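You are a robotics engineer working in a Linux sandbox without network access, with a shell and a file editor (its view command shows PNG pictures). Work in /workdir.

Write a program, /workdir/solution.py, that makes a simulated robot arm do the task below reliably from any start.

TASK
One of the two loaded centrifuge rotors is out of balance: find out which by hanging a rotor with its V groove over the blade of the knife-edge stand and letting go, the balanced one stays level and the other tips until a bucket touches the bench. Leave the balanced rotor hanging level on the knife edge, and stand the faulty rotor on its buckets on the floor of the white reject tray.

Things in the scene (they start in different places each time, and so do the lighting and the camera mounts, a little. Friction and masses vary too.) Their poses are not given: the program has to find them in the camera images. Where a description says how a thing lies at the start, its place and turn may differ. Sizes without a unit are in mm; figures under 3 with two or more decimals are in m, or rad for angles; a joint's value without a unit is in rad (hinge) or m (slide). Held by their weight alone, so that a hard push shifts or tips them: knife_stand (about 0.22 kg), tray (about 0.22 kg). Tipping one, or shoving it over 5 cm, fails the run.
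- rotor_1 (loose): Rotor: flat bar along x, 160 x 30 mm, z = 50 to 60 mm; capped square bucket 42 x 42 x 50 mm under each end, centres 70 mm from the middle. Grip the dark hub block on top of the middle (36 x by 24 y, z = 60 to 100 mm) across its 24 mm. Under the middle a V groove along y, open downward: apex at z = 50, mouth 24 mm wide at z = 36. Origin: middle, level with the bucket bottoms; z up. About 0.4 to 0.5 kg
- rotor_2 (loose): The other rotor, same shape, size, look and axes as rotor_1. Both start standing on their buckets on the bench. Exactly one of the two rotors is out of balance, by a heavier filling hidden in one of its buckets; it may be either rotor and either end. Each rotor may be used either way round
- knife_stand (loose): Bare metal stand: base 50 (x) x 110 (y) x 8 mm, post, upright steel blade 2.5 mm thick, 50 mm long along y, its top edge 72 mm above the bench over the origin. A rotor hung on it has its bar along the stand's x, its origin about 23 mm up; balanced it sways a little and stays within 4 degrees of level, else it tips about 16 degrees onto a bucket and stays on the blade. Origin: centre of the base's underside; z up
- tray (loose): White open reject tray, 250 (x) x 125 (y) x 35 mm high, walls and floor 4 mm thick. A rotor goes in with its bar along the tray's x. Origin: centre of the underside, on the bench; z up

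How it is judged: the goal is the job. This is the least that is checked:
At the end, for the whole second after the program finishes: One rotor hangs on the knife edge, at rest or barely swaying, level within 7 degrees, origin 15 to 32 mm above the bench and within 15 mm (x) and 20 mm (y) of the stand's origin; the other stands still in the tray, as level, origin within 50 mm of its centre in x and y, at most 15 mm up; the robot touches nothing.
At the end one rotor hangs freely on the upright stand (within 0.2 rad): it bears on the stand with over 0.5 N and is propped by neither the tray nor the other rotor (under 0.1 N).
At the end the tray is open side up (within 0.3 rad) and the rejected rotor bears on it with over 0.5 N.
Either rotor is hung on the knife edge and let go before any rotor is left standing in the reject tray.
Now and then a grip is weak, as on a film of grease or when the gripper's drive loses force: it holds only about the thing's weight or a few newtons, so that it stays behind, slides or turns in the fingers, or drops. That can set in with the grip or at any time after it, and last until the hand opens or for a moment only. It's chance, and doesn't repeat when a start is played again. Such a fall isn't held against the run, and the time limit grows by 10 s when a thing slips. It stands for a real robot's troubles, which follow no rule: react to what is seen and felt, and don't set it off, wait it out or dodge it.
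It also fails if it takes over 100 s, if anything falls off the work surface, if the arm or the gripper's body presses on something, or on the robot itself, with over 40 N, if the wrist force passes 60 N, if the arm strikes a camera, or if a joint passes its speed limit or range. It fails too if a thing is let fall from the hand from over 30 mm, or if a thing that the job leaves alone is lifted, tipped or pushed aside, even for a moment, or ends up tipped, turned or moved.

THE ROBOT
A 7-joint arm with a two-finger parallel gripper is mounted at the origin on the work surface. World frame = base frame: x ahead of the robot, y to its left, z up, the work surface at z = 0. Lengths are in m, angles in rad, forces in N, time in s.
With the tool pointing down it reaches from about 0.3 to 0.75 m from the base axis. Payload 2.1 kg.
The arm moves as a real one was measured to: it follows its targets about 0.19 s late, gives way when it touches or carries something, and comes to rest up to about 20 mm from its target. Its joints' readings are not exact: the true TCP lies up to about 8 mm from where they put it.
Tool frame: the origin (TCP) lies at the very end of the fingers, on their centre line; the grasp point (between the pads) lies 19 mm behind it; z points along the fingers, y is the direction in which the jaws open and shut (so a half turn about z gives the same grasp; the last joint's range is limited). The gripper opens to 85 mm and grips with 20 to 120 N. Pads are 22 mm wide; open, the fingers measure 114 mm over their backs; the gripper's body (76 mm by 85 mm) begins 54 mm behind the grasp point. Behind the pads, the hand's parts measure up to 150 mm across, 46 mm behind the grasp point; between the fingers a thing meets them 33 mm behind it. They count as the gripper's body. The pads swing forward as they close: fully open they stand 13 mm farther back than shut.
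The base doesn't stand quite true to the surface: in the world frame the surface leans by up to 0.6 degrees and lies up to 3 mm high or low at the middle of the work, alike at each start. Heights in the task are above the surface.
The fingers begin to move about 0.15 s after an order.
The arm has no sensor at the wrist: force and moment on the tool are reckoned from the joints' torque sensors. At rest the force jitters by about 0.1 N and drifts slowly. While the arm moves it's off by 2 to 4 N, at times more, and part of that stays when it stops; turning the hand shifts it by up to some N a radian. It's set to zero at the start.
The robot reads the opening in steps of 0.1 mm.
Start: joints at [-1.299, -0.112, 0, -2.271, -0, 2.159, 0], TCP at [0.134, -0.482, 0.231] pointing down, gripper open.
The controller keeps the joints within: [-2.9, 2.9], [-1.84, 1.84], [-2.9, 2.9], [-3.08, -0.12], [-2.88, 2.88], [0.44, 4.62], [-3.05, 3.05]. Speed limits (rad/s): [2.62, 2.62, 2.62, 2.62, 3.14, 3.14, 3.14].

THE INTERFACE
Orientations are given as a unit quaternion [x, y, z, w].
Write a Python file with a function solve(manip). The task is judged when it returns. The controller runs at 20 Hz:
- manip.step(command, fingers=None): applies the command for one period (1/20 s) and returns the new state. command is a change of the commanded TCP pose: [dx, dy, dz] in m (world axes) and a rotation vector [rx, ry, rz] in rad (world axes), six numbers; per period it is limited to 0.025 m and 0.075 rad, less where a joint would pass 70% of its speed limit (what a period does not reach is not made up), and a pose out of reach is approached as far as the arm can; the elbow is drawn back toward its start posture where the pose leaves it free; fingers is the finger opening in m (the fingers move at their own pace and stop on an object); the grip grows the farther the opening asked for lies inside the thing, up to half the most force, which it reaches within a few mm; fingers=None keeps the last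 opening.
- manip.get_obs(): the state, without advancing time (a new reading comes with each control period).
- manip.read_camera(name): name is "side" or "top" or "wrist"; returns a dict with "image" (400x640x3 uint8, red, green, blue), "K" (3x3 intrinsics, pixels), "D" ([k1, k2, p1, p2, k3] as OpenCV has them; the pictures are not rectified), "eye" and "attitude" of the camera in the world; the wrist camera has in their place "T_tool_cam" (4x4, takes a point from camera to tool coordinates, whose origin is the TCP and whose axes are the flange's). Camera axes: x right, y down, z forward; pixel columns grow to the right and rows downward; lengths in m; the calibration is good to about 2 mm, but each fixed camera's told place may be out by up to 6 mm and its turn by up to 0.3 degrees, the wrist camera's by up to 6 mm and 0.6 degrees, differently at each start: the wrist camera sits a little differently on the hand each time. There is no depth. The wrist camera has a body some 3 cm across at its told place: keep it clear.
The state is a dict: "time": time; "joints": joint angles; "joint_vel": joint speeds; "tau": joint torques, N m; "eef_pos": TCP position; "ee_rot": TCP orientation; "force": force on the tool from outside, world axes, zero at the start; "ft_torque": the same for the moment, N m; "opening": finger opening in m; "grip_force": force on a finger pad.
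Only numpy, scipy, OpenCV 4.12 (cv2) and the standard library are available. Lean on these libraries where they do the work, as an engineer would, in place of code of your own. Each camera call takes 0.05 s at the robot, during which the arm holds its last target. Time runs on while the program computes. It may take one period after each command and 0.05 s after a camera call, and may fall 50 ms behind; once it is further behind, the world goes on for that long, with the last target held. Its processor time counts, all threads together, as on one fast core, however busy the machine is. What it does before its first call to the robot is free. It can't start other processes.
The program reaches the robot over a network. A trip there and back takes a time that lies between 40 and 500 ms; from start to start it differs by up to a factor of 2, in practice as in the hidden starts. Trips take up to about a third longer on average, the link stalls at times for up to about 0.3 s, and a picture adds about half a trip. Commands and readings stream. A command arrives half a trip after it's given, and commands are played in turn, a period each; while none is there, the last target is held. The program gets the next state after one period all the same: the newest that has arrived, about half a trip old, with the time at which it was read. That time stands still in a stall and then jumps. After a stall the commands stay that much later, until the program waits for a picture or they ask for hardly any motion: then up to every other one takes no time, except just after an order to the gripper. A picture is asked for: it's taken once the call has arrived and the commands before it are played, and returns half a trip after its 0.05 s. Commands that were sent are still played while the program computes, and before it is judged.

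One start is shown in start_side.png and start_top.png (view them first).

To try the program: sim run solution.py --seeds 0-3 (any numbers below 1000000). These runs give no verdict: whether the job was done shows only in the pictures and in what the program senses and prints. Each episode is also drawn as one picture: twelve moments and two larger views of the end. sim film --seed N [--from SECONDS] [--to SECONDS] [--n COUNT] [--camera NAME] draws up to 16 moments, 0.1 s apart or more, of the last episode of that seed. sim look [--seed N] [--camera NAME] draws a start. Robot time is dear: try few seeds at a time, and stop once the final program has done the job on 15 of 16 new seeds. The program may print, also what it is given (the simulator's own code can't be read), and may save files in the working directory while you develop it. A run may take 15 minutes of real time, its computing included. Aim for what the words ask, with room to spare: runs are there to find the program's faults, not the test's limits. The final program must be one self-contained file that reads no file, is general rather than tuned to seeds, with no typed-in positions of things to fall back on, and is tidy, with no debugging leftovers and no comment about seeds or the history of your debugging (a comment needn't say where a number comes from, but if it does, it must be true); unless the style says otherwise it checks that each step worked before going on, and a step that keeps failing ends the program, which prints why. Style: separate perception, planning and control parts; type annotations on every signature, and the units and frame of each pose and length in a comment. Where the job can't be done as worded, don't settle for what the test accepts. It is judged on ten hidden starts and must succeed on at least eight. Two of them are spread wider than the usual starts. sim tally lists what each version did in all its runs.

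```bash
cd /workdir; ls -la; sim --help; sim run --help; sim look --help; nproc; python3 -c "import cv2,scipy,numpy;print(cv2.__version__,scipy.__version__,numpy.__version__)"
```

View /workdir/start_side.png

View /workdir/start_top.png

```text
total 660
drwxr-xr-x  3 agent agent   4096 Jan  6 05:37 .
drwxr-xr-x 23 root  root    4096 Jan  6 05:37 ..
drwxr-xr-x  2 agent agent   4096 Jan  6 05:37 pics
-rw-r--r--  1 agent agent 325417 Jan  1  1970 start_side.png
-rw-r--r--  1 agent agent 334959 Jan  1  1970 start_top.png
usage: sim [-h] {run,look,film,tally} ...

positional arguments:
  {run,look,film,tally}

options:
  -h, --help            show this help message and exit
usage: sim run [-h] [--seeds SEEDS] [--film] program

positional arguments:
  program

options:
  -h, --help     show this help message and exit
  --seeds SEEDS
  --film
usage: sim look [-h] [--seed SEED] [--camera CAMERA]

options:
  -h, --help       show this help message and exit
  --seed SEED
  --camera CAMERA
4
4.12.0 1.16.1 2.3.5
```

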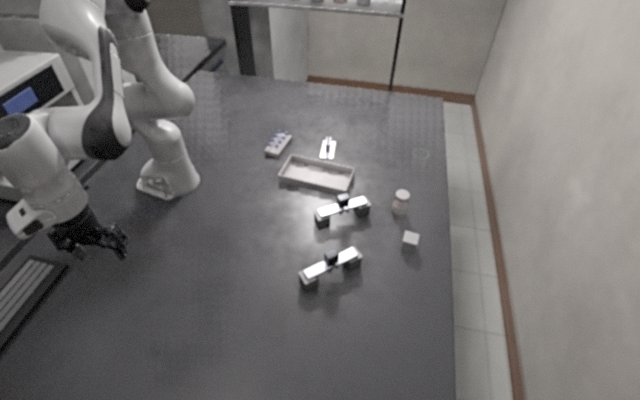

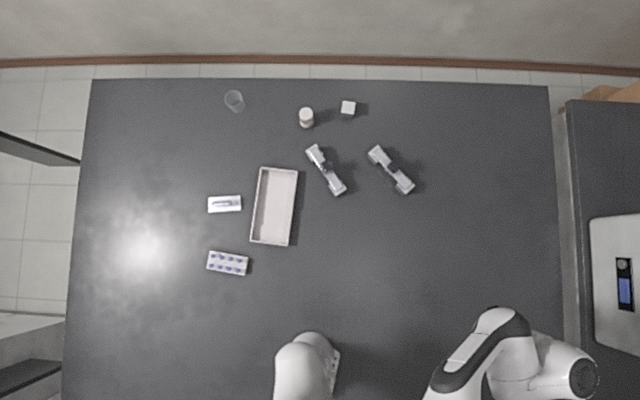

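```bash
cd /workdir; for s in 1 2 3 4 5 6; do sim look --seed $s --camera top; done; sim look --seed 1 --camera wrist; sim look --seed 2; ls pics; sim tally; sim film --help
```

```text
picture: /workdir/pics/look_1.png
picture: /workdir/pics/look_2.png
picture: /workdir/pics/look_3.png
picture: /workdir/pics/look_4.png
picture: /workdir/pics/look_5.png
picture: /workdir/pics/look_6.png
picture: /workdir/pics/look_7.png
picture: /workdir/pics/look_8.png
look_1.png
look_2.png
look_3.png
look_4.png
look_5.png
look_6.png
look_7.png
look_8.png
no runs yet
usage: sim film [-h] [--seed SEED] [--from START] [--to STOP] [--n N]
                [--camera CAMERA]

options:
  -h, --help       show this help message and exit
  --seed SEED
  --from START
  --to STOP
  --n N
  --camera CAMERA
```

```bash
cd /workdir; python3 -c "
import cv2,numpy as np
im=[cv2.imread(f'pics/look_{i}.png') for i in range(1,9)]
print([i.shape for i in im])
cv2.imwrite('m.png',np.vstack([np.hstack(im[i:i+2]) for i in (0,2,4)]))"
```

View /workdir/m.png

View /workdir/pics/look_7.png

```text
[(400, 640, 3), (400, 640, 3), (400, 640, 3), (400, 640, 3), (400, 640, 3), (400, 640, 3), (400, 640, 3), (400, 640, 3)]
```

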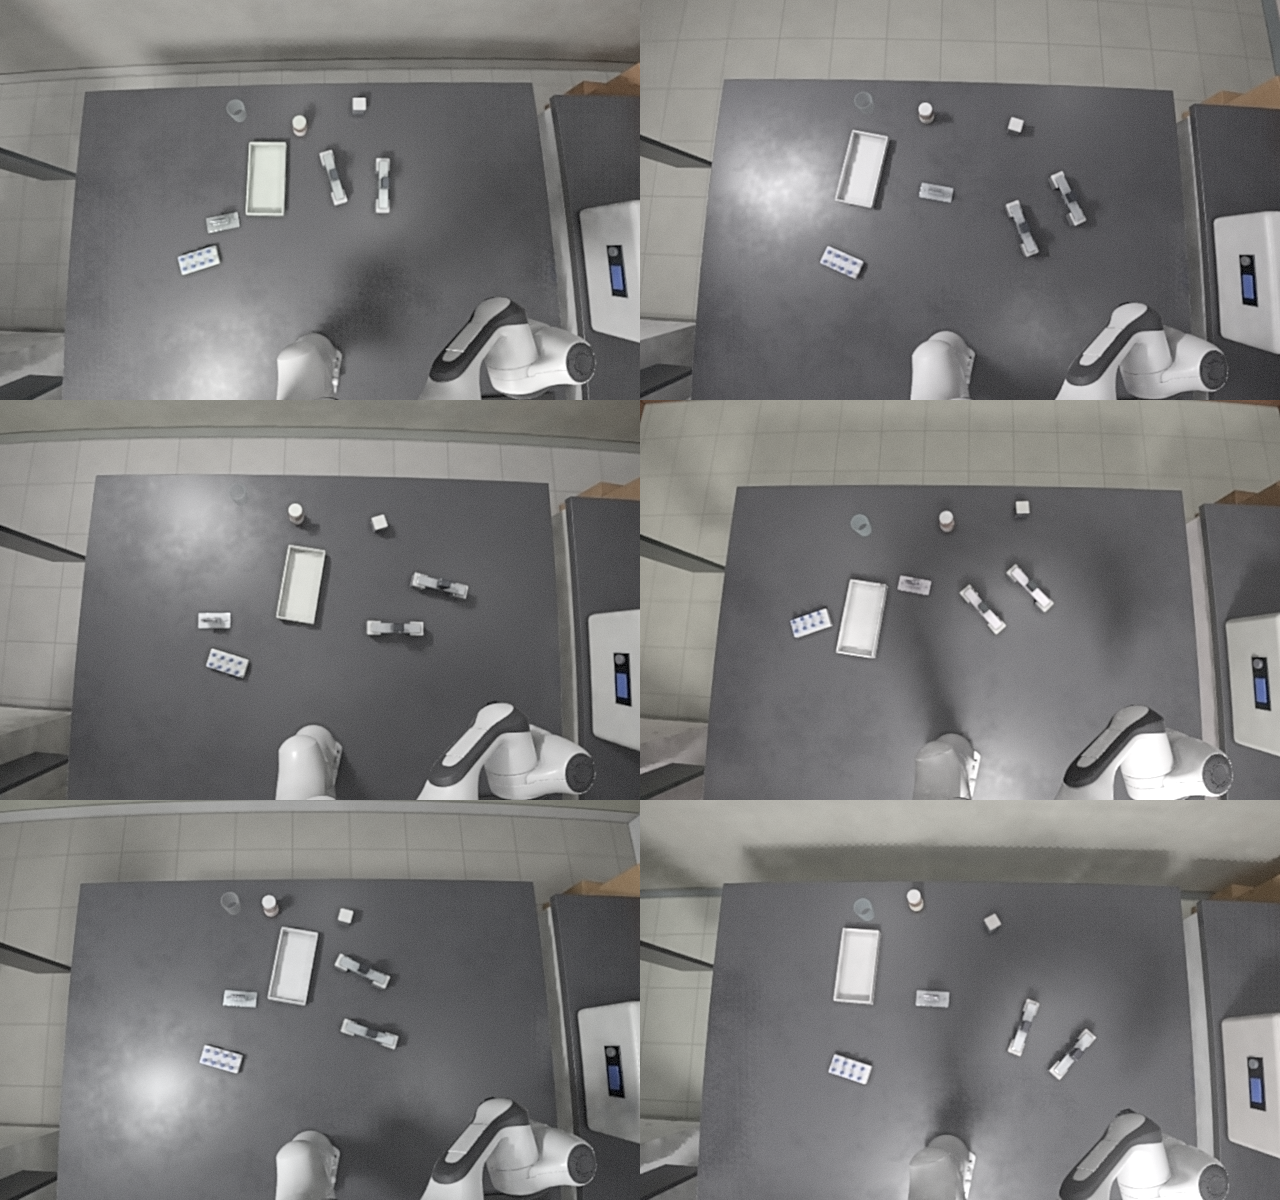

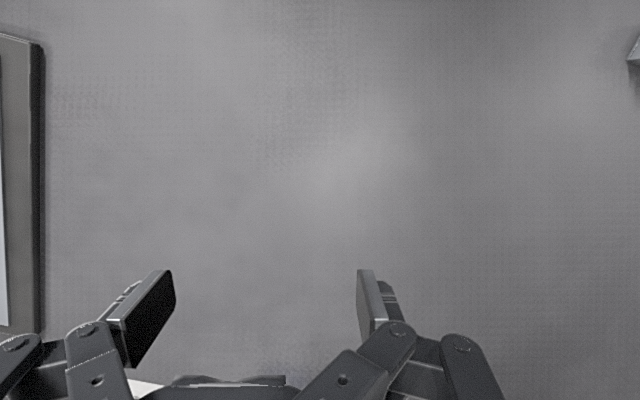

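```bash
cd /workdir; mkdir -p data; cat > probe0.py <<'E'
import pickle, numpy as np, time, os
def solve(manip):
    d={n:manip.read_camera(n) for n in ("top","side","wrist")}
    d['obs']=manip.get_obs()
    for n in ("top","side","wrist"):
        print(n,{k:np.round(v,4).tolist() for k,v in d[n].items() if k!='image'})
    print(d['obs'])
    k=len(os.listdir('/workdir/data'))
    pickle.dump(d,open(f'/workdir/data/s{k}.pkl','wb'))
E
sim run probe0.py --seeds 1; ls data pics
```

```text
seed 1: ran (1.98 s)
  peaks (forces smoothed over 0.04 s; joint_speed as a share of its limit): {'wrist_N': 0.05, 'joint_speed': 0.0}
  printed:
    top {'K': [[347.5473, 0.0, 319.2237], [0.0, 347.5473, 197.9191], [0.0, 0.0, 1.0]], 'D': [-0.0642, 0.0, 0.0, 0.0, 0.0], 'eye': [0.337, -0.0317, 1.185], 'attitude': [-0.6978, 0.7124, -0.0498, 0.0557]}
    side {'K': [[353.4425, 0.0, 314.7722], [0.0, 353.4425, 199.9016], [0.0, 0.0, 1.0]], 'D': [-0.0593, 0.0, 0.0, 0.0, 0.0], 'eye': [0.6925, -0.7878, 0.8671], 'attitude': [0.9254, 0.0906, -0.0488, -0.3647]}
    wrist {'K': [[317.4415, 0.0, 317.3217], [0.0, 317.4415, 201.4724], [0.0, 0.0, 1.0]], 'D': [-0.0147, 0.0, 0.0, 0.0, 0.0], 'T_tool_cam': [[-0.0005, 0.9474, 0.32, -0.0821], [-1.0, -0.0003, -0.0006, -0.0191], [-0.0005, -0.32, 0.9474, -0.1426], [0.0, 0.0, 0.0, 1.0]]}
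    {'time': 0.5833, 'joints': array([-1.29900540e+00, -1.05765846e-01,  5.71270551e-07, -2.26978313e+00,
           -4.00575675e-06,  2.15917666e+00,  2.46227356e-06]), 'joint_vel': array([ 5.12818784e-04, -3.10300369e-04, -3.09094684e-04, -8.01058507e-04,
            4.19338995e-04, -3.04373234e-04, -4.86233300e-05]), 'tau': array([  0.14641088, -27.41151369,   0.04509046,  23.34642669,
             0.65146544,   2.56729016,  -0.08908463]), 'eef_pos': array([ 0.13418317, -0.4814848 ,  0.22885607]), 'ee_rot': array([ 0.79638243, -0.60478853, -0.00192852, -0.00146243]), 'force': array([-0.15531732,  0.16614346, -0.06267895]), 'ft_torque': array([ 0.00519313,  0.00752283, -0.00467929]), 'grip_force': 0.0, 'opening': 0.085428}
1 run
data:
s0.pkl

pics:
look_1.png
look_2.png
look_3.png
look_4.png
look_5.png
look_6.png
look_7.png
look_8.png
```

```bash
cd /workdir; cat > probe1.py <<'E'
import pickle, numpy as np, cv2
from scipy.spatial.transform import Rotation as R
def solve(manip):
    top=manip.read_camera('top')
    def bp(u,v,z):
        n=cv2.undistortPoints(np.array([[[u,v]]],float),np.array(top['K']),np.array(top['D']))[0,0]
        d=R.from_quat(top['attitude']).apply([*n,1]); e=np.array(top['eye']); return e+d*(z-e[2])/d[2]
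    r1=bp(383,186,.06); r2=bp(333.5,178,.06); st=bp(223,222,.008); tr=bp(267,178,.035)
    print(r1,r2,st,tr)
    o=manip.get_obs(); S=dict(p=np.array([0.134,-0.482,0.231]),r=R.from_euler('z',-1.299)*R.from_euler('x',np.pi))
    log=[];pics=[]
    def step(d,f=None):
        S['p']=S['p']+d[:3]; S['r']=R.from_rotvec(d[3:])*S['r']
        o=manip.step(d,f); log.append((S['p'].copy(),S['r'].as_quat(),o)); return o
    def wait(n,f=None):
        for i in range(n): o=step(np.zeros(6),f)
        return o
    def go(p,yaw,T,w=20,fix=0):
        r=R.from_euler('z',yaw)*R.from_euler('x',np.pi)
        d=np.r_[np.array(p)-S['p'],(r*S['r'].inv()).as_rotvec()]
        t=np.linspace(0,1,int(T*20)+1); s=t**3*(10-15*t+6*t*t)
        for k in np.diff(s): step(d*k)
        o=wait(w)
        print(round(o['time'],2),'err',np.round((o['eef_pos']-p)*1e3,1),np.round((R.from_quat(o['ee_rot'])*r.inv()).as_rotvec()*57.3,2),o['force'].round(2),o['ft_torque'].round(3))
        for i in range(fix):
            d=np.r_[p-o['eef_pos'],(r*R.from_quat(o['ee_rot']).inv()).as_rotvec()]
            for k in range(3): step(d/3)
            o=wait(16)
            print('   fix',np.round((o['eef_pos']-p)*1e3,1),np.round((R.from_quat(o['ee_rot'])*r.inv()).as_rotvec()*57.3,2),o['force'].round(2))
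    def snap(*names):
        for n in names or ['wrist']:
            t=manip.get_obs()['time']; c=manip.read_camera(n); o=manip.get_obs(); pics.append((n,c,o)); print('snap',t,o['time'])
    go([*r1[:2],.2],0,2.5); snap()
    go([*r2[:2],.2],0,1.2); snap()
    go([*tr[:2],.2],0,1.2); snap()
    go([*st[:2],.2],0,1.2); snap()
    go([*st[:2],.12],0.15,1,fix=2); snap()
    go([*st[:2],.2],0,.8,w=0)
    go([*r1[:2],.2],0,2,w=0)
    go([*r1[:2],.13],0,1,fix=3); snap('wrist','side','top')
    go([*r1[:2],.068],0,1,fix=1); snap()
    o=wait(30,0.0); print(o); snap()
    go([*r1[:2],.17],0,1,fix=1); snap()
    go([*st[:2],.17],0.15,2.5,fix=1); snap()
    go([*st[:2],.12],0.15,1,fix=1); snap('wrist','side','top')
    pickle.dump((log,pics),open('/workdir/data/p1.pkl','wb'))
E
sim run probe1.py --seeds 1; python3 -c "
import pickle,cv2,numpy as np
log,pics=pickle.load(open('data/p1.pkl','rb'))
im=[c['image'][...,::-1] for n,c,o in pics]
im+= [im[0]*0]
cv2.imwrite('m.png',np.vstack([np.hstack(im[i:i+3]) for i in range(0,15,3)]))"
```

View /workdir/m.png

```text
seed 1: stopped at 16.41 s: the program stopped with an error, or used up its computing time (16.41 s)
  peaks (forces smoothed over 0.04 s; joint_speed as a share of its limit): {'wrist_N': 1.57, 'joint_speed': 0.21}
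  printed:
    Traceback (most recent call last):
      File "/workdir/probe1.py", line 38, in solve
        go([*st[:2],.2],0,.8,w=0)
        ~~^^^^^^^^^^^^^^^^^^^^^^^
      File "/workdir/probe1.py", line 23, in go
        o=wait(w)
      File "/workdir/probe1.py", line 17, in wait
        return o
               ^
    UnboundLocalError: cannot access local variable 'o' where it is not associated with a value
    [ 0.54140059 -0.23468152  0.06      ] [ 0.57172039 -0.07243612  0.06      ] [0.43793653 0.30676068 0.008     ] [0.58199246 0.15163731 0.035     ]
    3.66 err [ 0.9 -0.2 -4.9] [-0.23 -0.51 -0.79] [ 2.79  8.78 -0.87] [0.26  0.061 0.774]
    snap 3.6583 3.95
    6.15 err [11.3 -3.4 -7.3] [-0.21 -0.18  1.01] [1.13 7.84 0.21] [0.216 0.007 0.657]
    snap 6.15 6.4167
    8.6 err [ 1.7  0.5 -4.3] [ 0.47 -0.79  0.72] [1.33 8.31 0.57] [ 0.206 -0.026  0.687]
    snap 8.6 8.8917
    11.1 err [ 5.1  0.5 -3.9] [-1.16  0.92  1.11] [ 3.88  8.58 -1.02] [ 0.31  -0.003  0.768]
    snap 11.1 11.3833
    13.38 err [-0.4  0.9 -3.7] [-0.62  1.04 -0.8 ] [2.4  8.23 0.85] [ 0.252 -0.12   0.689]
       fix [ 4.6  2.6 -2.4] [-0.21  0.07  0.09] [ 1.56  9.22 -0.26]
       fix [ 0.7 -0.9  0.3] [-0.31 -0.21  0.15] [ 1.59  7.51 -0.9 ]
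    snap 15.275 15.5333
seed 1 drawn, picture: /workdir/pics/film_2_1.png
1 run
Traceback (most recent call last):
  File "<string>", line 3, in <module>
    log,pics=pickle.load(open('data/p1.pkl','rb'))
                         ~~~~^^^^^^^^^^^^^^^^^^^^
FileNotFoundError: [Errno 2] No such file or directory: 'data/p1.pkl'
```

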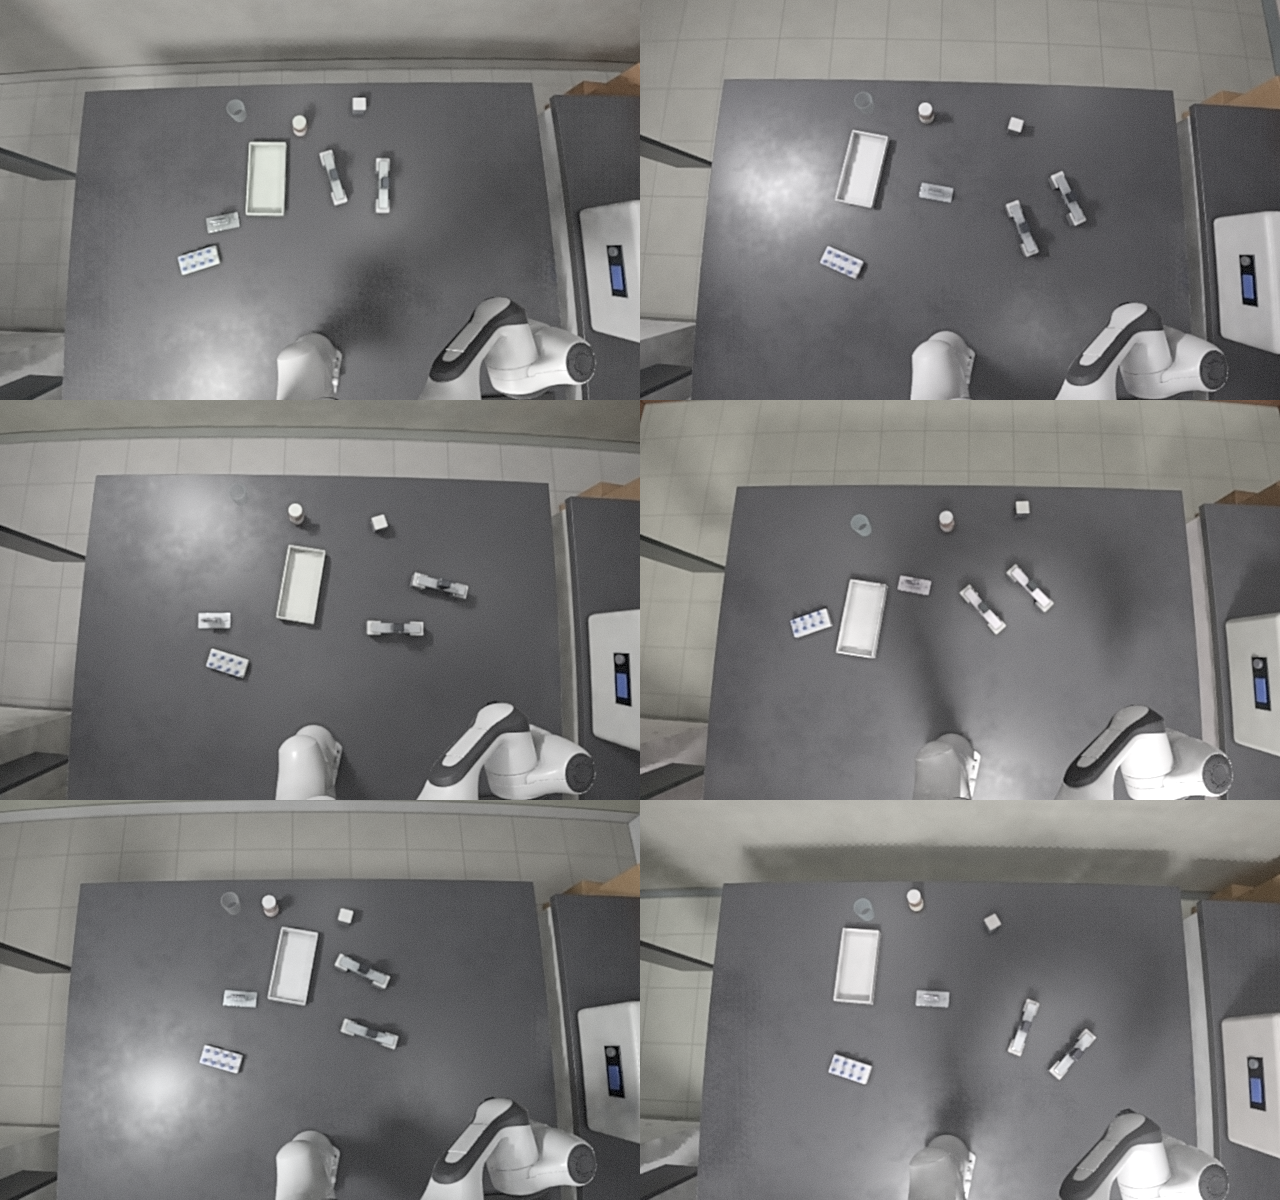

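```bash
cd /workdir; sed -i 's/w=0/w=1/' probe1.py
sim run probe1.py --seeds 1; python3 -c "
import pickle,cv2,numpy as np
log,pics=pickle.load(open('data/p1.pkl','rb'))
im=[c['image'][...,::-1] for n,c,o in pics]
im+= [im[0]*0]
cv2.imwrite('m.png',np.vstack([np.hstack(im[i:i+3]) for i in range(0,15,3)]))"
```

View /workdir/m.png

```text
seed 1: ran (42.3 s)
  peaks (forces smoothed over 0.04 s; joint_speed as a share of its limit): {'wrist_N': 6.26, 'joint_speed': 0.33}
  printed:
    [ 0.54140059 -0.23468152  0.06      ] [ 0.57172039 -0.07243612  0.06      ] [0.43793653 0.30676068 0.008     ] [0.58199246 0.15163731 0.035     ]
    3.66 err [ 0.9 -0.2 -4.9] [-0.23 -0.51 -0.79] [ 2.79  8.78 -0.87] [0.26  0.061 0.774]
    snap 3.6583 3.95
    6.15 err [11.3 -3.4 -7.3] [-0.21 -0.18  1.01] [1.13 7.84 0.21] [0.216 0.007 0.657]
    snap 6.15 6.4167
    8.6 err [ 1.7  0.5 -4.3] [ 0.47 -0.79  0.72] [1.33 8.31 0.57] [ 0.206 -0.026  0.687]
    snap 8.6 8.8917
    11.1 err [ 5.1  0.5 -3.9] [-1.16  0.92  1.11] [ 3.88  8.58 -1.02] [ 0.31  -0.003  0.768]
    snap 11.1 11.3833
    13.38 err [-0.4  0.9 -3.7] [-0.62  1.04 -0.8 ] [2.4  8.23 0.85] [ 0.252 -0.12   0.689]
       fix [ 4.6  2.6 -2.4] [-0.21  0.07  0.09] [ 1.56  9.22 -0.26]
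       fix [ 0.7 -0.9  0.3] [-0.31 -0.21  0.15] [ 1.59  7.51 -0.9 ]
    snap 15.275 15.5333
    16.38 err [  5.9  -0.2 -34.1] [-0.16 -0.76  4.12] [ 2.42  6.27 -0.62] [0.204 0.071 0.556]
    18.45 err [-8.9 11.9 -1.6] [-0.93 -0.81 -0.75] [2.07 5.9  0.25] [ 0.102 -0.015  0.59 ]
    20.44 err [-0.2  3.1 -5. ] [ 0.32  1.21 -0.58] [ 3.18  7.36 -1.37] [0.244 0.048 0.655]
       fix [ 4.2 -0.7 -1.9] [ 0.33 -0.05 -0.28] [2.61 7.33 0.2 ]
       fix [ 1.2 -0.7  0.4] [ 0.13 -0.03  0.46] [2.74 7.52 0.24]
       fix [-0.  -0.3 -0.3] [ 0.14 -0.04  0.77] [2.94 9.11 1.52]
    snap 23.3 23.5583
    snap 23.5583 23.7917
    snap 23.7917 24.025
    26.02 err [-4.1  4.3 -4.4] [0.64 0.92 0.92] [ 3.71  7.7  -0.57] [ 0.218 -0.029  0.699]
       fix [ 0.9  0.2 -1.3] [ 0.18  0.01 -0.1 ] [2.34 7.09 0.09]
    snap 26.975 27.3167
    {'time': 28.8083, 'joints': array([-0.3786012 ,  0.39283159, -0.03319557, -2.06368028,  0.0206114 ,
            2.46007799, -0.42222484]), 'joint_vel': array([-0.00493315,  0.00032696,  0.00365682, -0.00175879, -0.0023078 ,
            0.00041054,  0.00352496]), 'tau': array([ -6.17713372, -42.10499409,  -4.46004264,  20.57460691,
             0.33725846,   3.17690389,   1.13290088]), 'eef_pos': array([ 0.54367292, -0.23705928,  0.06823055]), 'ee_rot': array([ 9.99996996e-01, -1.50175360e-03,  1.82910368e-03,  6.38373122e-04]), 'force': array([ 3.46673073,  7.01738289, -0.70385718]), 'ft_torque': array([-0.01634308,  0.12823066,  0.67226688]), 'grip_force': 59.997136955789756, 'opening': 0.023184}
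    snap 28.8083 29.075
    31.08 err [  3.6   2.9 -12. ] [ 0.44 -0.27  0.24] [ 3.7   9.45 -4.73] [0.229 0.071 0.829]
       fix [ 0.1  0.1 -5.8] [0.17 0.1  0.34] [ 1.48  8.41 -4.16]
    snap 32.0333 32.3167
    35.82 err [ -6.3  -0.4 -10.5] [-0.16  1.19  0.81] [ 0.7   8.63 -3.77] [ 0.262 -0.029  0.71 ]
       fix [ 2.7  2.4 -3.1] [0.11 0.15 0.24] [ 2.23  7.39 -4.96]
    snap 36.7583 37.0083
    38.92 err [ -3.3   1.5 -10.9] [-0.73  1.73  0.42] [ 3.41  7.8  -3.96] [ 0.267 -0.114  0.685]
       fix [ 5.   3.2 -2.7] [0.   0.11 0.18] [ 1.92  8.03 -3.14]
    snap 39.9333 40.45
    snap 40.45 40.6917
    snap 40.6917 40.9417
seed 1 drawn, picture: /workdir/pics/film_3_1.png
1 run
```

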